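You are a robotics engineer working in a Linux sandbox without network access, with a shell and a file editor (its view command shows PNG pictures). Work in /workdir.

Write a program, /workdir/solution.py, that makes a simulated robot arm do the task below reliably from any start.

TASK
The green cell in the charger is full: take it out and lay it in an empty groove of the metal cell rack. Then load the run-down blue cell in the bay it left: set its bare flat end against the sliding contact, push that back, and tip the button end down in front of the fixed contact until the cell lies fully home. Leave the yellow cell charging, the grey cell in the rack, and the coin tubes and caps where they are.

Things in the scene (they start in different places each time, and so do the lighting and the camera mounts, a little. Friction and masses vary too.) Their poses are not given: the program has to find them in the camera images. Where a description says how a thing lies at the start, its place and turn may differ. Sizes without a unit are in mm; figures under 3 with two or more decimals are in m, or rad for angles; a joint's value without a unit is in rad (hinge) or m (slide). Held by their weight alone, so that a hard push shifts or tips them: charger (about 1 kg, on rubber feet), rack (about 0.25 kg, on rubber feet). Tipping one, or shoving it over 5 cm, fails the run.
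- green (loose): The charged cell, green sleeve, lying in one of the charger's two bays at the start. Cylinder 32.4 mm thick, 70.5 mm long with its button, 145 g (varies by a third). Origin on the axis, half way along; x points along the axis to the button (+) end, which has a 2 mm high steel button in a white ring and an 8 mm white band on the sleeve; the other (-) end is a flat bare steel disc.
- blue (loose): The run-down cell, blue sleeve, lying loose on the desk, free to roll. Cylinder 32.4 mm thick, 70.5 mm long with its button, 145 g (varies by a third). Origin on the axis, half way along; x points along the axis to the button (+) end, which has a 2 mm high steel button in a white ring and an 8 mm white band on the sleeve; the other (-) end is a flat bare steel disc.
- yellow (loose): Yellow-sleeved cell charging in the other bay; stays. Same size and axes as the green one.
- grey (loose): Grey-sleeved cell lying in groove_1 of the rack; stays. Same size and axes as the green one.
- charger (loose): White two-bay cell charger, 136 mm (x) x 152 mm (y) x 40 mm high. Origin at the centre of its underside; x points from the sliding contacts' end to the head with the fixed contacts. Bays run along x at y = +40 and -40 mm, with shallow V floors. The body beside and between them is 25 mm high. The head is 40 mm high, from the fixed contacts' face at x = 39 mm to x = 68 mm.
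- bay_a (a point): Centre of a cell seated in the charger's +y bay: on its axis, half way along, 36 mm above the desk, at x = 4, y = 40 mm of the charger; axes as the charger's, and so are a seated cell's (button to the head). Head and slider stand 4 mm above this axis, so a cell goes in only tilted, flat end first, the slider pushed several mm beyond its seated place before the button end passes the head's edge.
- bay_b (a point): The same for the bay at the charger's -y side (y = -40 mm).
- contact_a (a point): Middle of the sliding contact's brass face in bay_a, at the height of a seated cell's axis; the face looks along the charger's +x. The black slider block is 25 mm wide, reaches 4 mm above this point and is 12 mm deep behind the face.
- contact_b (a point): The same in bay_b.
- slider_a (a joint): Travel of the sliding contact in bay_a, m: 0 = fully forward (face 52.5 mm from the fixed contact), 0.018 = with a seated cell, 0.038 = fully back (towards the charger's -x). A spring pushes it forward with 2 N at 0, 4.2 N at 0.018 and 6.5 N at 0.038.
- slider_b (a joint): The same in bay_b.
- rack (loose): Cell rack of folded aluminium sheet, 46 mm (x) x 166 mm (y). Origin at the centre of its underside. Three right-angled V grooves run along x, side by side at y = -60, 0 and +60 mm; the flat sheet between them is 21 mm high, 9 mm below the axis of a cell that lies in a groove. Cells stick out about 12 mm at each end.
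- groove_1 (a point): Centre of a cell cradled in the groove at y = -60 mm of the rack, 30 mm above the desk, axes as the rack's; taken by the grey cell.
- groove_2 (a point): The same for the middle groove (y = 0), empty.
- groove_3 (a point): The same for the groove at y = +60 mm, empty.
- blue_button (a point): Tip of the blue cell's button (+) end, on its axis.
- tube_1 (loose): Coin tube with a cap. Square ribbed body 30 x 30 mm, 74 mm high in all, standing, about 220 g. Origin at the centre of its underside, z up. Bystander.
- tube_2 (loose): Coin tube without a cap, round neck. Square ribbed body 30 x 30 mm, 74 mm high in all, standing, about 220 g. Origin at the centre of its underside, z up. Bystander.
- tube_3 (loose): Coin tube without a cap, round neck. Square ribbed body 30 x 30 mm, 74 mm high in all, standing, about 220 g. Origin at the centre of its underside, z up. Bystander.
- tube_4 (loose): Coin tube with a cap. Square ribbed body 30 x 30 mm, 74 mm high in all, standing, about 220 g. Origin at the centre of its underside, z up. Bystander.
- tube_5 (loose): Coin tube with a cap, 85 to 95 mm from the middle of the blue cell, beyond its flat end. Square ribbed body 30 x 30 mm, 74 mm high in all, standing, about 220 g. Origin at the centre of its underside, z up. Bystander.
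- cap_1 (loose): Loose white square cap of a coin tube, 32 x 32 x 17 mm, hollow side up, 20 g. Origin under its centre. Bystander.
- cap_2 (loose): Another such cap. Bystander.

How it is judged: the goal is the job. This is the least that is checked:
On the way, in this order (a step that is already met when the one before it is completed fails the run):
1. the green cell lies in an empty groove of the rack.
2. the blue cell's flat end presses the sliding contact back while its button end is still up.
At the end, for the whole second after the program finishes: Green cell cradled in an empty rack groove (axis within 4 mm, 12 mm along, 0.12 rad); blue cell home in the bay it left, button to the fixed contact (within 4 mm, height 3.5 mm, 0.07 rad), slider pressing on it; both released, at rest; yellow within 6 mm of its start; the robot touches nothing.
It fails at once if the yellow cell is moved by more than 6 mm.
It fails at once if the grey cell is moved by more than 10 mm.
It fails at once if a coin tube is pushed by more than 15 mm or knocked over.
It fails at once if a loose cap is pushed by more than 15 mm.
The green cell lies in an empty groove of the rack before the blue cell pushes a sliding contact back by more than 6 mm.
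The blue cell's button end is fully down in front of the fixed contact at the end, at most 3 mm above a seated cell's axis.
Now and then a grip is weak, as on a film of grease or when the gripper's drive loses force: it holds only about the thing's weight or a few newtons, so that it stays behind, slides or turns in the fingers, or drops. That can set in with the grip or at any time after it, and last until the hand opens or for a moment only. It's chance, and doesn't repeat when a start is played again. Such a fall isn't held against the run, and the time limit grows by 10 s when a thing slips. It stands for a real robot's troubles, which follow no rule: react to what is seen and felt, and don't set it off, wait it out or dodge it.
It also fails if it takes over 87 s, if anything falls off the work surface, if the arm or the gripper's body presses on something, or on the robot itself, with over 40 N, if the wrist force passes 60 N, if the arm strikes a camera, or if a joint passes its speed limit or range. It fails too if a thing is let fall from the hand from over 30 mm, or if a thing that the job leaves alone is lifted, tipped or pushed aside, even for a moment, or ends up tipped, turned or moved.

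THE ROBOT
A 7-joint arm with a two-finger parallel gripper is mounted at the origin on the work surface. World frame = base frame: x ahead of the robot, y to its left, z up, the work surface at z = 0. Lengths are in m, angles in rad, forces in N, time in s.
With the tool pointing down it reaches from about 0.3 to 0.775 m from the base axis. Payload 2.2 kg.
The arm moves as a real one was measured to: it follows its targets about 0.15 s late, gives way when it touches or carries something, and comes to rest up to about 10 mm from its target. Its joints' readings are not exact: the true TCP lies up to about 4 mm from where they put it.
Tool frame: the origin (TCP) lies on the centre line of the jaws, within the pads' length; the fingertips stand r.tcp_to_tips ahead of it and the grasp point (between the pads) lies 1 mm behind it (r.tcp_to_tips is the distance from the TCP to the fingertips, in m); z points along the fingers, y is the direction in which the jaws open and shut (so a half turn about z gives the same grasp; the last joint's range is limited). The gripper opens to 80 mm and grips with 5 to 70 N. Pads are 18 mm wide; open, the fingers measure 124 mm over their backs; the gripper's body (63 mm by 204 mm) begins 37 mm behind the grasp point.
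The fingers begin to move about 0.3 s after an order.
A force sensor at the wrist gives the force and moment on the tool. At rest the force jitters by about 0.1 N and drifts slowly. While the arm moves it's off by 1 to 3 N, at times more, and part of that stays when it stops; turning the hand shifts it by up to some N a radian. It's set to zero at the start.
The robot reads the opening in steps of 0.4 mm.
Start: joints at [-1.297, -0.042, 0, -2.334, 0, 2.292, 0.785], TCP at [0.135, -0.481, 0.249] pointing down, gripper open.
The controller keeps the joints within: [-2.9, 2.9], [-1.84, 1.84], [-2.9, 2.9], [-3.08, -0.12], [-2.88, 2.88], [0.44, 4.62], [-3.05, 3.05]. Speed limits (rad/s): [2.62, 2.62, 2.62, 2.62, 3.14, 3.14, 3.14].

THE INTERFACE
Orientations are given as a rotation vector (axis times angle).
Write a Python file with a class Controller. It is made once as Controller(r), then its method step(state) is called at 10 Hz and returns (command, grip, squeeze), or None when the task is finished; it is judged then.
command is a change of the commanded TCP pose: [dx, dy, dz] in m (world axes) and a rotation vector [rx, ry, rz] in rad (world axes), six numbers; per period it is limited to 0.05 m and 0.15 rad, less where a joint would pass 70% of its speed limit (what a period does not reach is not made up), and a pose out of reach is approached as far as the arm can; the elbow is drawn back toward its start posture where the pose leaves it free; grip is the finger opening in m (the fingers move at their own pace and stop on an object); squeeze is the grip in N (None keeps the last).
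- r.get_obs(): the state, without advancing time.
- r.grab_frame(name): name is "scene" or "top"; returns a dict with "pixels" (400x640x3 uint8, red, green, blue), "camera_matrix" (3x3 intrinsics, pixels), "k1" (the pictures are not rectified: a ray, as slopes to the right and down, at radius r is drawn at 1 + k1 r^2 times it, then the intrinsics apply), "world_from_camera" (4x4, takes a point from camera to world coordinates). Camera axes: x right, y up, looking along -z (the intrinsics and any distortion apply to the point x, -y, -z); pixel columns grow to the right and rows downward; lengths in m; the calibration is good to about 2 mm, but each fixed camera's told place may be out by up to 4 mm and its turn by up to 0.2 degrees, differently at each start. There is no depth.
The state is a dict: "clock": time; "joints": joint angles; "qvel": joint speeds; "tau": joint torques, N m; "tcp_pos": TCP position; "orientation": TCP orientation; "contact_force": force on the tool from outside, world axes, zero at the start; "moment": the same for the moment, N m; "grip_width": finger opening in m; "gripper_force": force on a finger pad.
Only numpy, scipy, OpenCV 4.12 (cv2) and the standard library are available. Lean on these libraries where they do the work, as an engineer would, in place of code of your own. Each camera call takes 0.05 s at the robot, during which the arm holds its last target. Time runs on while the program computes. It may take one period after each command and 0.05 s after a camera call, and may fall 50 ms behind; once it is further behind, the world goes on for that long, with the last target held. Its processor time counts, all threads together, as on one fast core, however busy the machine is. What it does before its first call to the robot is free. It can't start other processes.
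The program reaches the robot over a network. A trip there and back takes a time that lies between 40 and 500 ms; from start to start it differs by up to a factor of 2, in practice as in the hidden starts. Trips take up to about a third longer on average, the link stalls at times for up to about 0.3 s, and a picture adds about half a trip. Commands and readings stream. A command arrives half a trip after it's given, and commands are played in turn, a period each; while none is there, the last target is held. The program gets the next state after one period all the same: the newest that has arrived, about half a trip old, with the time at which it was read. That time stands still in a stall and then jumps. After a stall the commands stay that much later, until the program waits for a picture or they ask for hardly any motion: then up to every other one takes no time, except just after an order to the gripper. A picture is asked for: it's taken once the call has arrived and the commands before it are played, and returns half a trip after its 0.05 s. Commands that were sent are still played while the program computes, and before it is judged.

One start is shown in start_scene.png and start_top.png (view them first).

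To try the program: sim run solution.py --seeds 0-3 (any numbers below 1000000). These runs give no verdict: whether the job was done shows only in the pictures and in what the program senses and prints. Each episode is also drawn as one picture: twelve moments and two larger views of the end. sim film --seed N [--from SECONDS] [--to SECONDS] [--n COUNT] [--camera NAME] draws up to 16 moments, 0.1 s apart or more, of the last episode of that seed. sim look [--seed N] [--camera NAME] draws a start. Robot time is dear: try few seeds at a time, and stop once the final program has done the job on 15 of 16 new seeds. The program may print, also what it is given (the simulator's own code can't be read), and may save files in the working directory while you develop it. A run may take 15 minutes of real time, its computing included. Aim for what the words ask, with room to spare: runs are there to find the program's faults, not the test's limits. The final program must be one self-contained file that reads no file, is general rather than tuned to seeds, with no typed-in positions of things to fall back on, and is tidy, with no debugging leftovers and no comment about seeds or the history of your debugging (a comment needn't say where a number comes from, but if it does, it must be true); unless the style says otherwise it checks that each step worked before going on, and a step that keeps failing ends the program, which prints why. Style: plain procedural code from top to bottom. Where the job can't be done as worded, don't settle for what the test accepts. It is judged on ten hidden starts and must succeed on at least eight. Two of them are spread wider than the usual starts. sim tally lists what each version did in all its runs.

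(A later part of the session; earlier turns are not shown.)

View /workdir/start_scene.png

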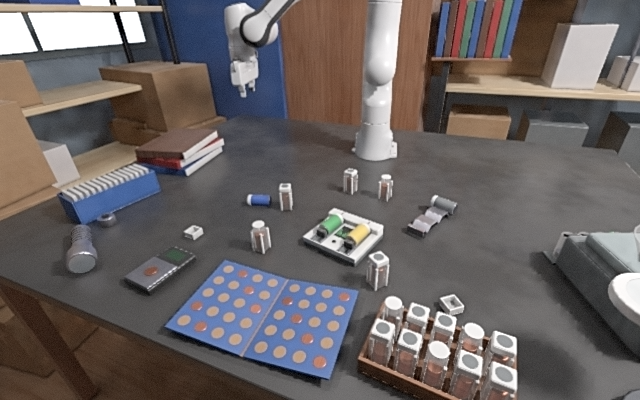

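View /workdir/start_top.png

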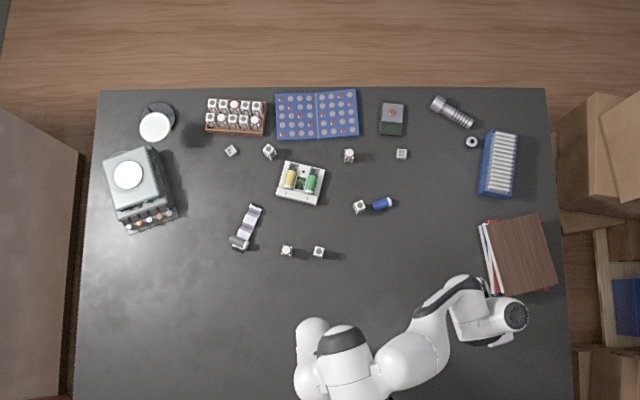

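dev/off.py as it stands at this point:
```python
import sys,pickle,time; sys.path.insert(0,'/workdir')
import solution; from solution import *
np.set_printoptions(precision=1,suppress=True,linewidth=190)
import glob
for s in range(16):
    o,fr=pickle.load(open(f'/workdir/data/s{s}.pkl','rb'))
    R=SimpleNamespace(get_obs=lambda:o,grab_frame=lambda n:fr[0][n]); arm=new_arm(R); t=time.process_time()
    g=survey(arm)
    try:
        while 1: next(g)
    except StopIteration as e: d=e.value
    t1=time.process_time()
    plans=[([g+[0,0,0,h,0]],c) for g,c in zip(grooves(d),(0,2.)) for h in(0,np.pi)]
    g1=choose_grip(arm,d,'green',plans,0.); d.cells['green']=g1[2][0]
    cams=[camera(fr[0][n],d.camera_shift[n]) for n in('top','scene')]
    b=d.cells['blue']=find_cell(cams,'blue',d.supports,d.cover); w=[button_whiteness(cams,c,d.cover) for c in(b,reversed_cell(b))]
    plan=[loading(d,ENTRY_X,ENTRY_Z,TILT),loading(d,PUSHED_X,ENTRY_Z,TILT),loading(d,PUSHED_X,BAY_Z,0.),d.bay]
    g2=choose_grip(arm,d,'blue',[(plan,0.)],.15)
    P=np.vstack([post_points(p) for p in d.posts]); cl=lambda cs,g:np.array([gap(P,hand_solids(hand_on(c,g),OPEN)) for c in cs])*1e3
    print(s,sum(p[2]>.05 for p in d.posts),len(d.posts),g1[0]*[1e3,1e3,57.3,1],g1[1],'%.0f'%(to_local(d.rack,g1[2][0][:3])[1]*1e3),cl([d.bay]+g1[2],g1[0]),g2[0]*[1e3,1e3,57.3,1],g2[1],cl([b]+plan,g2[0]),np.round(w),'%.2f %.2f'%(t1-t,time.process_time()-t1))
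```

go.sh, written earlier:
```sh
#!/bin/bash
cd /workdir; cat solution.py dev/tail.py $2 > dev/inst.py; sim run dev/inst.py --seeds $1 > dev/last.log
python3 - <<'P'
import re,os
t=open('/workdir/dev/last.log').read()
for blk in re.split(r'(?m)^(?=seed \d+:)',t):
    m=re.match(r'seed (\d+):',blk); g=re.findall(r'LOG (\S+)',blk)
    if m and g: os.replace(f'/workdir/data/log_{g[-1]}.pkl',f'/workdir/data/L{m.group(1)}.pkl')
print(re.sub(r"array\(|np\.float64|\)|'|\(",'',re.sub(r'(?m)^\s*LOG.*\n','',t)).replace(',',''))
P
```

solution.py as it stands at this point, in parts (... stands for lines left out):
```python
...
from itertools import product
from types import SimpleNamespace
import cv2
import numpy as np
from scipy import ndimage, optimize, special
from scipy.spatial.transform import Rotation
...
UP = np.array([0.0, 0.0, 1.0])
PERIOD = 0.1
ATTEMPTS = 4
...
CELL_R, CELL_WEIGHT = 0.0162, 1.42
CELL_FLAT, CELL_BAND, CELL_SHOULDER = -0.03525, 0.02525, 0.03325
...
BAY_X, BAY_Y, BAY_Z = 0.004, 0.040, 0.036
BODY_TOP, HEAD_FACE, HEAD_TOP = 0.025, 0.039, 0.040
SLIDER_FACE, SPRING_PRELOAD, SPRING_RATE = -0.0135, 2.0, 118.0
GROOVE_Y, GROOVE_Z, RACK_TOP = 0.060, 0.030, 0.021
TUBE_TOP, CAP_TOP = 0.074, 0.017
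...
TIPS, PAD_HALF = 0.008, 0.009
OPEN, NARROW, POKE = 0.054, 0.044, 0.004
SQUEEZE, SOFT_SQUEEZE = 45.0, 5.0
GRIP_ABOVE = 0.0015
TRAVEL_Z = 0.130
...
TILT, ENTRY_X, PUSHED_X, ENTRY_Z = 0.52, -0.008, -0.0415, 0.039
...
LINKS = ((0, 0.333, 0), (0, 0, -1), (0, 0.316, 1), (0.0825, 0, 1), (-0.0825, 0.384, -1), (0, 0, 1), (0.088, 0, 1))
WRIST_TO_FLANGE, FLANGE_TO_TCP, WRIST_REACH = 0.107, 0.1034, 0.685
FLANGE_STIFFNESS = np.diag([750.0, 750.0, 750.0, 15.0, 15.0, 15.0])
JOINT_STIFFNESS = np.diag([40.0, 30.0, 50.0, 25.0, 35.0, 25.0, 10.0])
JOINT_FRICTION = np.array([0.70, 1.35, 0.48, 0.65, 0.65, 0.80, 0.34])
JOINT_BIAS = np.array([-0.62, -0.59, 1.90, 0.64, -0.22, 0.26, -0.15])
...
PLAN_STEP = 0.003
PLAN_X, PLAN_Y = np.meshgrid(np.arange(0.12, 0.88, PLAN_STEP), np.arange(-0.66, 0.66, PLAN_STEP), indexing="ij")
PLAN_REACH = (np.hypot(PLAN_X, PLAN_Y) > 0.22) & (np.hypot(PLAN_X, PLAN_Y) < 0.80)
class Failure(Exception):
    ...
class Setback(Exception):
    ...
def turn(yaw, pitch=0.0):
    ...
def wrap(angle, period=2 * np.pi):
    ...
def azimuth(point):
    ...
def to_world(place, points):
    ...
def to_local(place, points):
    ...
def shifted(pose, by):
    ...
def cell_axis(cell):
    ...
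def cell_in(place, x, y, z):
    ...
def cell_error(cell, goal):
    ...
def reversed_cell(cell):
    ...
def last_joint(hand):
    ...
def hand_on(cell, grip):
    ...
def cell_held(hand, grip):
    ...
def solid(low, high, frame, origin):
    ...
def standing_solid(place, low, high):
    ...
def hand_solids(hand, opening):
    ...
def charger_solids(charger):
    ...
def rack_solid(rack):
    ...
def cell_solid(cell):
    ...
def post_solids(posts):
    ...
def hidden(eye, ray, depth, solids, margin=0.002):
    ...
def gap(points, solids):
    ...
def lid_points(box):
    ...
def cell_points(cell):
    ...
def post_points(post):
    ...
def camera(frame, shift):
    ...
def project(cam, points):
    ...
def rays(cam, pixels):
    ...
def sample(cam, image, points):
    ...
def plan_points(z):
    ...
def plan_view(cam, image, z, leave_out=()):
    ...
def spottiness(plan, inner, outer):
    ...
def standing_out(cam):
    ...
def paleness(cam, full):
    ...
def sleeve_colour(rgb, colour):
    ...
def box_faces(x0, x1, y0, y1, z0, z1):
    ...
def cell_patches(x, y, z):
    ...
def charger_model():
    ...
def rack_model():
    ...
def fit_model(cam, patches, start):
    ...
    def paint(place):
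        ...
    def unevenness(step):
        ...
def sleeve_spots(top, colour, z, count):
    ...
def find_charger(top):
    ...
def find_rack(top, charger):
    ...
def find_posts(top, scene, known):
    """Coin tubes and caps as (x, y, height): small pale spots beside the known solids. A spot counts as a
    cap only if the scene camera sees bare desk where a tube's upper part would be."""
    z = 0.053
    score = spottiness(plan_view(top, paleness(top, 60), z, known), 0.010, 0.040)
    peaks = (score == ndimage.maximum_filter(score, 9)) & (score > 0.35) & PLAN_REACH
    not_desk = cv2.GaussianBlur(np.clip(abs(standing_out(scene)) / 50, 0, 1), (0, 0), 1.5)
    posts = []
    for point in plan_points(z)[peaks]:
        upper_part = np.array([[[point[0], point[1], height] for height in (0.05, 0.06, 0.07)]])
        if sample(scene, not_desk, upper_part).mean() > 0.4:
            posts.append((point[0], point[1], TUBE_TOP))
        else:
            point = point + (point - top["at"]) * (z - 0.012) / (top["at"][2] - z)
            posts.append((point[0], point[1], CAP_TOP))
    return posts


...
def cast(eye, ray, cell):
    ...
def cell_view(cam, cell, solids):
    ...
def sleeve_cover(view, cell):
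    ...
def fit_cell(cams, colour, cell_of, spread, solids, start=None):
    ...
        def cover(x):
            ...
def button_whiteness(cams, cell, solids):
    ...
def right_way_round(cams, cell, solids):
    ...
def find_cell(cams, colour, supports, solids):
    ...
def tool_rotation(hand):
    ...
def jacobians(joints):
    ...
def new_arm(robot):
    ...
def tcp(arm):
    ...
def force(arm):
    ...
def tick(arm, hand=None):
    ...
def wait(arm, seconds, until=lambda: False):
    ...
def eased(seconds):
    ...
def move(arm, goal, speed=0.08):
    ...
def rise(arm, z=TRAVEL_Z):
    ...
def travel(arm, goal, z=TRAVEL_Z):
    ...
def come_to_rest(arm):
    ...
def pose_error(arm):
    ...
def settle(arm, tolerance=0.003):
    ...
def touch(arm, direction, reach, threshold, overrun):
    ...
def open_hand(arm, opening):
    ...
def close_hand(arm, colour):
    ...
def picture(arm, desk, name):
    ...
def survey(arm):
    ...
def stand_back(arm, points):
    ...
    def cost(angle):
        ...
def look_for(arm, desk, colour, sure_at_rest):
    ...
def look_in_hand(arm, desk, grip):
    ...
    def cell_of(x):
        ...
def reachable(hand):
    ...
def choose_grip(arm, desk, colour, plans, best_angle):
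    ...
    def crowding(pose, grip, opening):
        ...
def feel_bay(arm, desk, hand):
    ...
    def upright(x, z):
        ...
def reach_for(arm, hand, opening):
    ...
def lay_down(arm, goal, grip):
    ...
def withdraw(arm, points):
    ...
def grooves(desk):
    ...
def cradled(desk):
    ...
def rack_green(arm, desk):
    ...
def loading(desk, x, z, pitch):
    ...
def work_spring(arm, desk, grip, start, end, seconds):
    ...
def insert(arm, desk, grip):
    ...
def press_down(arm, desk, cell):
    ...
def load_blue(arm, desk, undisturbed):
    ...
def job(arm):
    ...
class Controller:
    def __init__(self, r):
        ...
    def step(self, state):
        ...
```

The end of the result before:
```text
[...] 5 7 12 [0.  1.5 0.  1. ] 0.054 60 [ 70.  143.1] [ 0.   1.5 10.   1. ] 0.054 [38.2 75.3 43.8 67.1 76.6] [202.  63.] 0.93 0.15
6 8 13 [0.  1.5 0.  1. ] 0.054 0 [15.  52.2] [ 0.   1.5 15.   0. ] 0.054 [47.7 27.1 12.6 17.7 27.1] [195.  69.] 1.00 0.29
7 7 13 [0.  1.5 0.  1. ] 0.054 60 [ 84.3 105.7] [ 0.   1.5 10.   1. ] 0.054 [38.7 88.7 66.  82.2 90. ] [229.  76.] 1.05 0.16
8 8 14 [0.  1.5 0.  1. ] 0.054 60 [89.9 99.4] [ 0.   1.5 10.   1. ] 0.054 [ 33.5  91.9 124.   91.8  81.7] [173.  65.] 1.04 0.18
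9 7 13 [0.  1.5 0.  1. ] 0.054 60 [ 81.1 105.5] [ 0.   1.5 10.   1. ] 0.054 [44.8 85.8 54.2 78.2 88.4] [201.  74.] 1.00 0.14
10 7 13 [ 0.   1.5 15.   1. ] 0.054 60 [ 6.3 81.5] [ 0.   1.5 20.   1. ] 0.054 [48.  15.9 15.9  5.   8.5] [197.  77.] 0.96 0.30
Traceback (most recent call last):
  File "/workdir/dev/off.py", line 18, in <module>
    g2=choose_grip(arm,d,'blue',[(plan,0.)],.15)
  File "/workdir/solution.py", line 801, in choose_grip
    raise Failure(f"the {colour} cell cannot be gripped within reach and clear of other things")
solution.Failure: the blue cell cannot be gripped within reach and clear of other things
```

```bash
cd /workdir; cat > dev/feat.py <<'E'
import sys,pickle,time; sys.path.insert(0,'/workdir')
import solution; from solution import *
np.set_printoptions(precision=2,suppress=True,linewidth=190)
rows=[]
for s in range(16):
    o,fr=pickle.load(open(f'/workdir/data/s{s}.pkl','rb'))
    R=SimpleNamespace(get_obs=lambda:o,grab_frame=lambda n:fr[0][n]); arm=new_arm(R)
    g=survey(arm)
    try:
        while 1: next(g)
    except StopIteration as e: d=e.value
    top,sc=[camera(fr[0][n],d.camera_shift[n]) for n in('top','scene')]
    row=[]
    for x,y,h in sorted(d.posts,key=lambda p:-p[2]):
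        if abs(y)>.52 or x<.2: continue
        p=np.array([x,y,0]); 
        if h<.05: p=np.array([x,y,.012]); p=p+(top['at']-p)*(.053-.012)/(top['at'][2]-.012); p[2]=0
        v=p-sc['at']; l=np.array([-v[1],v[0],0]); l/=np.linalg.norm(l)
        P=p+np.linspace(-.035,.035,70)[None,:,None]*l+np.linspace(.095,-.015,110)[:,None,None]*UP
        im=sample(sc,sc['rgb'],P)
        P=p+np.linspace(.035,-.035,70)[None,:,None]*[0,1,0]+np.linspace(.035,-.035,70)[:,None,None]*[1,0,0]+UP*.053
        im=np.vstack([im,sample(top,top['rgb'],P)])[:,:,::-1].astype(np.uint8).copy()
        cv2.rectangle(im,(0,0),(69,179),(0,0,255) if h>.05 else (0,255,0),1); row.append(im)
    row=(row+[np.zeros((180,70,3),np.uint8)]*9)[:9]; rows.append(np.hstack(row))
cv2.imwrite('/workdir/pics/Z.png',np.vstack([np.hstack(rows[i:i+2]) for i in range(0,16,2)]))
E
OMP_NUM_THREADS=1 python3 dev/feat.py; wc solution.py
```

View /workdir/pics/Z.png

```text
 1059  6074 47580 solution.py
```

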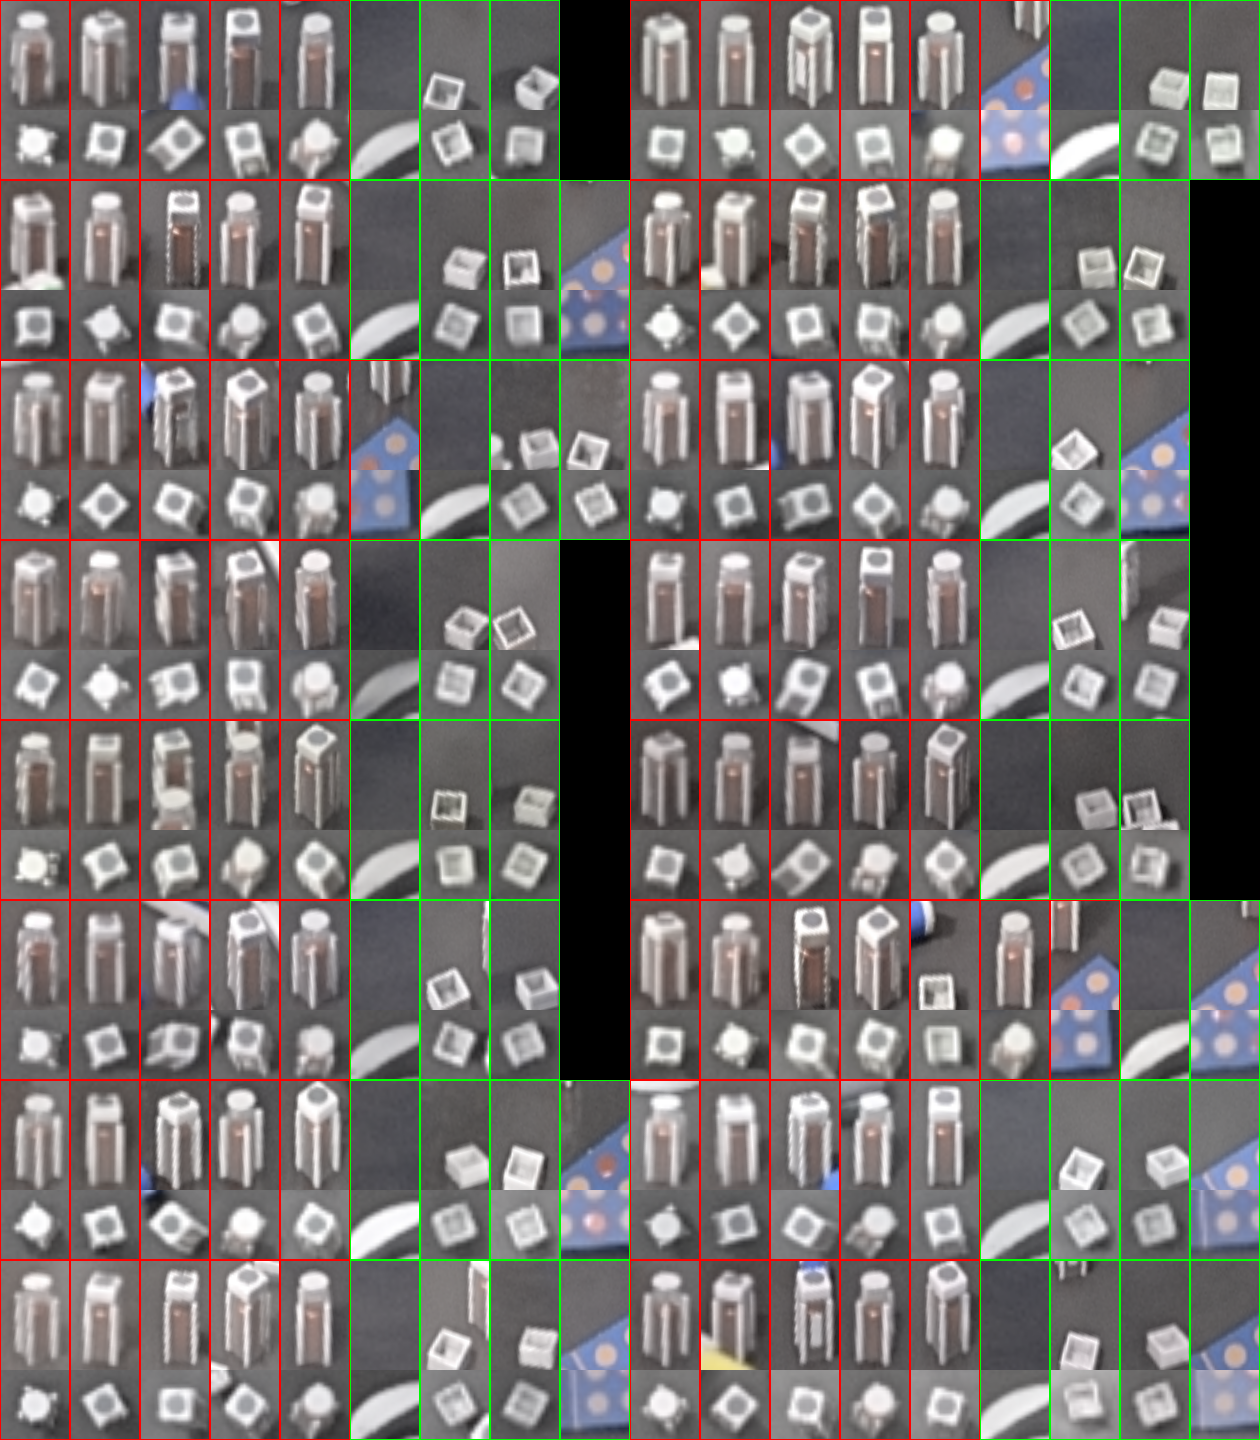

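```bash
cd /workdir; python3 - <<'E'
s=open('solution.py').read()
s=s.replace('''cap only if the scene camera sees bare desk where a tube's upper part would be."""''','''cap only if the scene camera sees bare desk at some height where a tube would be."""''')
s=s.replace('''    not_desk = cv2.GaussianBlur(np.clip(abs(standing_out(scene)) / 50, 0, 1), (0, 0), 1.5)
''','''    not_desk = np.clip(abs(standing_out(scene)) / 40, 0, 1)
''')
s=s.replace('''        upper_part = np.array([[[point[0], point[1], height] for height in (0.05, 0.06, 0.07)]])
        if sample(scene, not_desk, upper_part).mean() > 0.4:
''','''        place = (point[0], point[1], azimuth(point - scene["at"]))
        column = [[(0.0, y, height) for y in np.linspace(-0.015, 0.015, 13)] for height in np.linspace(0.03, 0.068, 8)]
        if sample(scene, not_desk, to_world(place, column)).mean(1).min() > 0.35:
''')
open('solution.py','w').write(s)
open('/tmp/solution.py','w').write(s.replace("        if sample(scene, not_desk, to","        abs(point[1])<.52 and point[0]>.2 and print('%.2f'%sample(scene, not_desk, to_world(place, column)).mean(1).min(),end=' ')\n        if sample(scene, not_desk, to"))
E
sed "s#'/workdir')#'/tmp')#" dev/off.py > /tmp/off.py; OMP_NUM_THREADS=1 python3 /tmp/off.py; dev/go.sh 6
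```

```text
0.04 0.50 0.66 0.64 0.25 0.04 0.62 0.05 0 6 12 [0.  1.5 0.  1. ] 0.054 60 [ 84.6 224.3] [ 0.   1.5 10.   0. ] 0.054 [39.9 89.1 57.6 81.7 91.9] [206.  98.] 1.10 0.19
0.09 0.84 0.77 0.92 0.82 0.03 0.10 0.80 0.07 0.43 1 9 15 [0.  1.5 0.  1. ] 0.054 60 [12.1 69.3] [ 0.   1.5 10.   1. ] 0.054 [51.  19.8  9.5 11.8 19. ] [220.  93.] 1.26 0.25
0.03 0.60 0.67 0.32 0.04 0.57 0.49 0.12 0.05 2 6 14 [0.  1.5 0.  1. ] 0.054 60 [64.4 78.8] [ 0.   1.5 10.   1. ] 0.054 [71.6 68.3 79.8 66.7 56.6] [213.  76.] 1.18 0.19
0.05 0.79 0.81 0.50 0.44 0.05 0.65 0.05 3 7 13 [0.  1.5 0.  1. ] 0.054 60 [ 46.  110.2] [ 0.   1.5 10.   0. ] 0.054 [37.6 50.7 35.  44.5 49.4] [237.  59.] 1.21 0.16
0.04 0.78 0.79 0.60 0.63 0.05 0.05 0.66 0.23 4 7 14 [0.  1.5 0.  1. ] 0.054 60 [ 96.2 148.3] [ 0.   1.5 10.   1. ] 0.054 [39.  96.9 98.9 96.3 96.3] [243.  80.] 1.12 0.19
0.04 0.58 0.77 0.81 0.61 0.79 0.03 0.09 5 7 12 [0.  1.5 0.  1. ] 0.054 60 [ 70.  143.1] [ 0.   1.5 10.   1. ] 0.054 [38.2 75.3 43.8 67.1 76.6] [202.  63.] 1.11 0.21
0.26 0.66 0.38 0.58 0.35 0.09 0.03 0.47 6 7 13 [0.  1.5 0.  1. ] 0.054 0 [63.9 52.2] [ 0.   1.5 10.   0. ] 0.054 [44.2 73.5 65.9 64.1 71.4] [195.  69.] 1.10 0.28
0.04 0.57 0.47 0.69 0.04 0.43 0.48 0.05 7 7 13 [0.  1.5 0.  1. ] 0.054 60 [ 84.3 105.7] [ 0.   1.5 10.   1. ] 0.054 [38.7 88.7 66.  82.2 90. ] [229.  76.] 1.21 0.18
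0.13 0.53 0.53 0.49 0.06 0.04 0.61 0.55 8 8 14 [0.  1.5 0.  1. ] 0.054 60 [89.9 99.4] [ 0.   1.5 10.   1. ] 0.054 [ 33.5  91.9 124.   91.8  81.7] [173.  65.] 1.15 0.19
0.05 0.64 0.61 0.80 0.77 0.05 0.67 0.04 9 7 13 [0.  1.5 0.  1. ] 0.054 60 [ 81.1 105.5] [ 0.   1.5 10.   1. ] 0.054 [44.8 85.8 54.2 78.2 88.4] [201.  74.] 1.10 0.18
0.05 0.51 0.50 0.79 0.50 0.64 0.08 0.04 10 7 13 [ 0.   1.5 15.   1. ] 0.054 60 [ 6.3 81.5] [ 0.   1.5 20.   1. ] 0.054 [48.  15.9 15.9  5.   8.5] [197.  77.] 1.17 0.40
0.04 0.66 0.74 0.45 0.69 0.06 0.76 0.07 0.33 11 7 14 [0.  1.5 0.  1. ] 0.054 60 [113.2  52.6] [ 0.   1.5 10.   1. ] 0.054 [ 24.4 114.4 107.2 113.1 114.3] [213.  82.] 1.04 0.20
0.06 0.82 0.86 0.72 0.84 0.05 0.06 0.73 0.23 0.15 12 7 15 [0.  1.5 0.  1. ] 0.054 60 [ 17.2 130.9] [ 0.   1.5 15.   0. ] 0.054 [42.2 28.2 13.2 19.5 28.2] [231.  53.] 1.08 0.18
0.04 0.75 0.68 0.58 0.66 0.49 0.04 0.03 0.05 0.10 13 7 15 [0.  1.5 0.  1. ] 0.054 60 [79.4 89.4] [ 0.   1.5 10.   1. ] 0.054 [42.4 84.1 58.1 76.9 85.9] [206. 112.] 1.05 0.18
0.05 0.55 0.49 0.40 0.65 0.82 0.12 0.05 0.03 0.06 14 7 14 [0.  1.5 0.  1. ] 0.054 60 [117.2  85.6] [ 0.   1.5 10.   1. ] 0.054 [ 47.6 119.7  88.2 114.2 111.9] [204.  92.] 1.02 0.17
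0.03 0.66 0.84 0.57 0.69 0.05 0.05 0.58 0.04 0.08 15 7 15 [0.  1.5 0.  1. ] 0.054 0 [48.9 16. ] [ 0.   1.5 10.   1. ] 0.054 [47.1 56.4 73.1 50.3 46.1] [210. 115.] 1.05 0.29
seed 6: stopped at 87.00 s: out of time 87.0 s 1.22 s of it while the program computed
  peaks forces smoothed over 0.04 s; joint_speed as a share of its limit: {wrist_N: 9.27 joint_speed: 0.56}
  printed:
      0.0 survey lag 0.47 chg [595.2  26.3 174.2] rack [528.3 190.3 126.1] blue [ 455.4 -365.2   16.2  -77.9    0. ] tubes 8 13
      0.0 choose_grip [0.  1.5 0.  1. ] 0.054
     16.6 feel_bay offset [-0.1 -0.1  1.9]
     20.5 look_in_hand [-5.5 -7.9 11. ]
    The green cell has shifted in the fingers.
     25.7 look_for green [-5.5  0.6  1.8  5.5 -3.9] yellow [0. 0. 0. 0. 0.]
    The green cell lies in the rack.
     25.7 look_for blue [ 94.8 443.3 -19.8 -71.4   0. ] yellow [0. 0. 0. 0. 0.]
     25.7 choose_grip [ 0.   1.5 15.   0. ] 0.054
     46.0 look_in_hand [-4.2  0.1  3.7]
     49.9 look_in_hand [-1.7  0.7 12.3]
     56.3 look_for blue [-5.  -2.   1.   1.3 -1.5] yellow [-2.6 -1.2  1.5  0.2 -0.1]
     56.3 choose_grip [ 0.   1.5 15.   0. ] 0.054
     64.9 look_in_hand [-7.5 -0.4 12.8]
    Attempt 2: the blue cell shifted in the fingers on the way.
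     71.1 look_for blue [13.3 -2.4 12.3  1.4 19.8] yellow [-3.  -1.3  1.3 -0.1  0.1]
     71.1 choose_grip [ 0.   1.5 15.   0. ] 0.054
     78.2 look_in_hand [-3.6 -0.4  9.1]
     82.1 look_in_hand [-1.4  0.7 14.7]
    Attempt 3: the blue cell did not push the sliding contact back as it should.
seed 6 drawn picture: /workdir/pics/film_21_6.png
1 run
```

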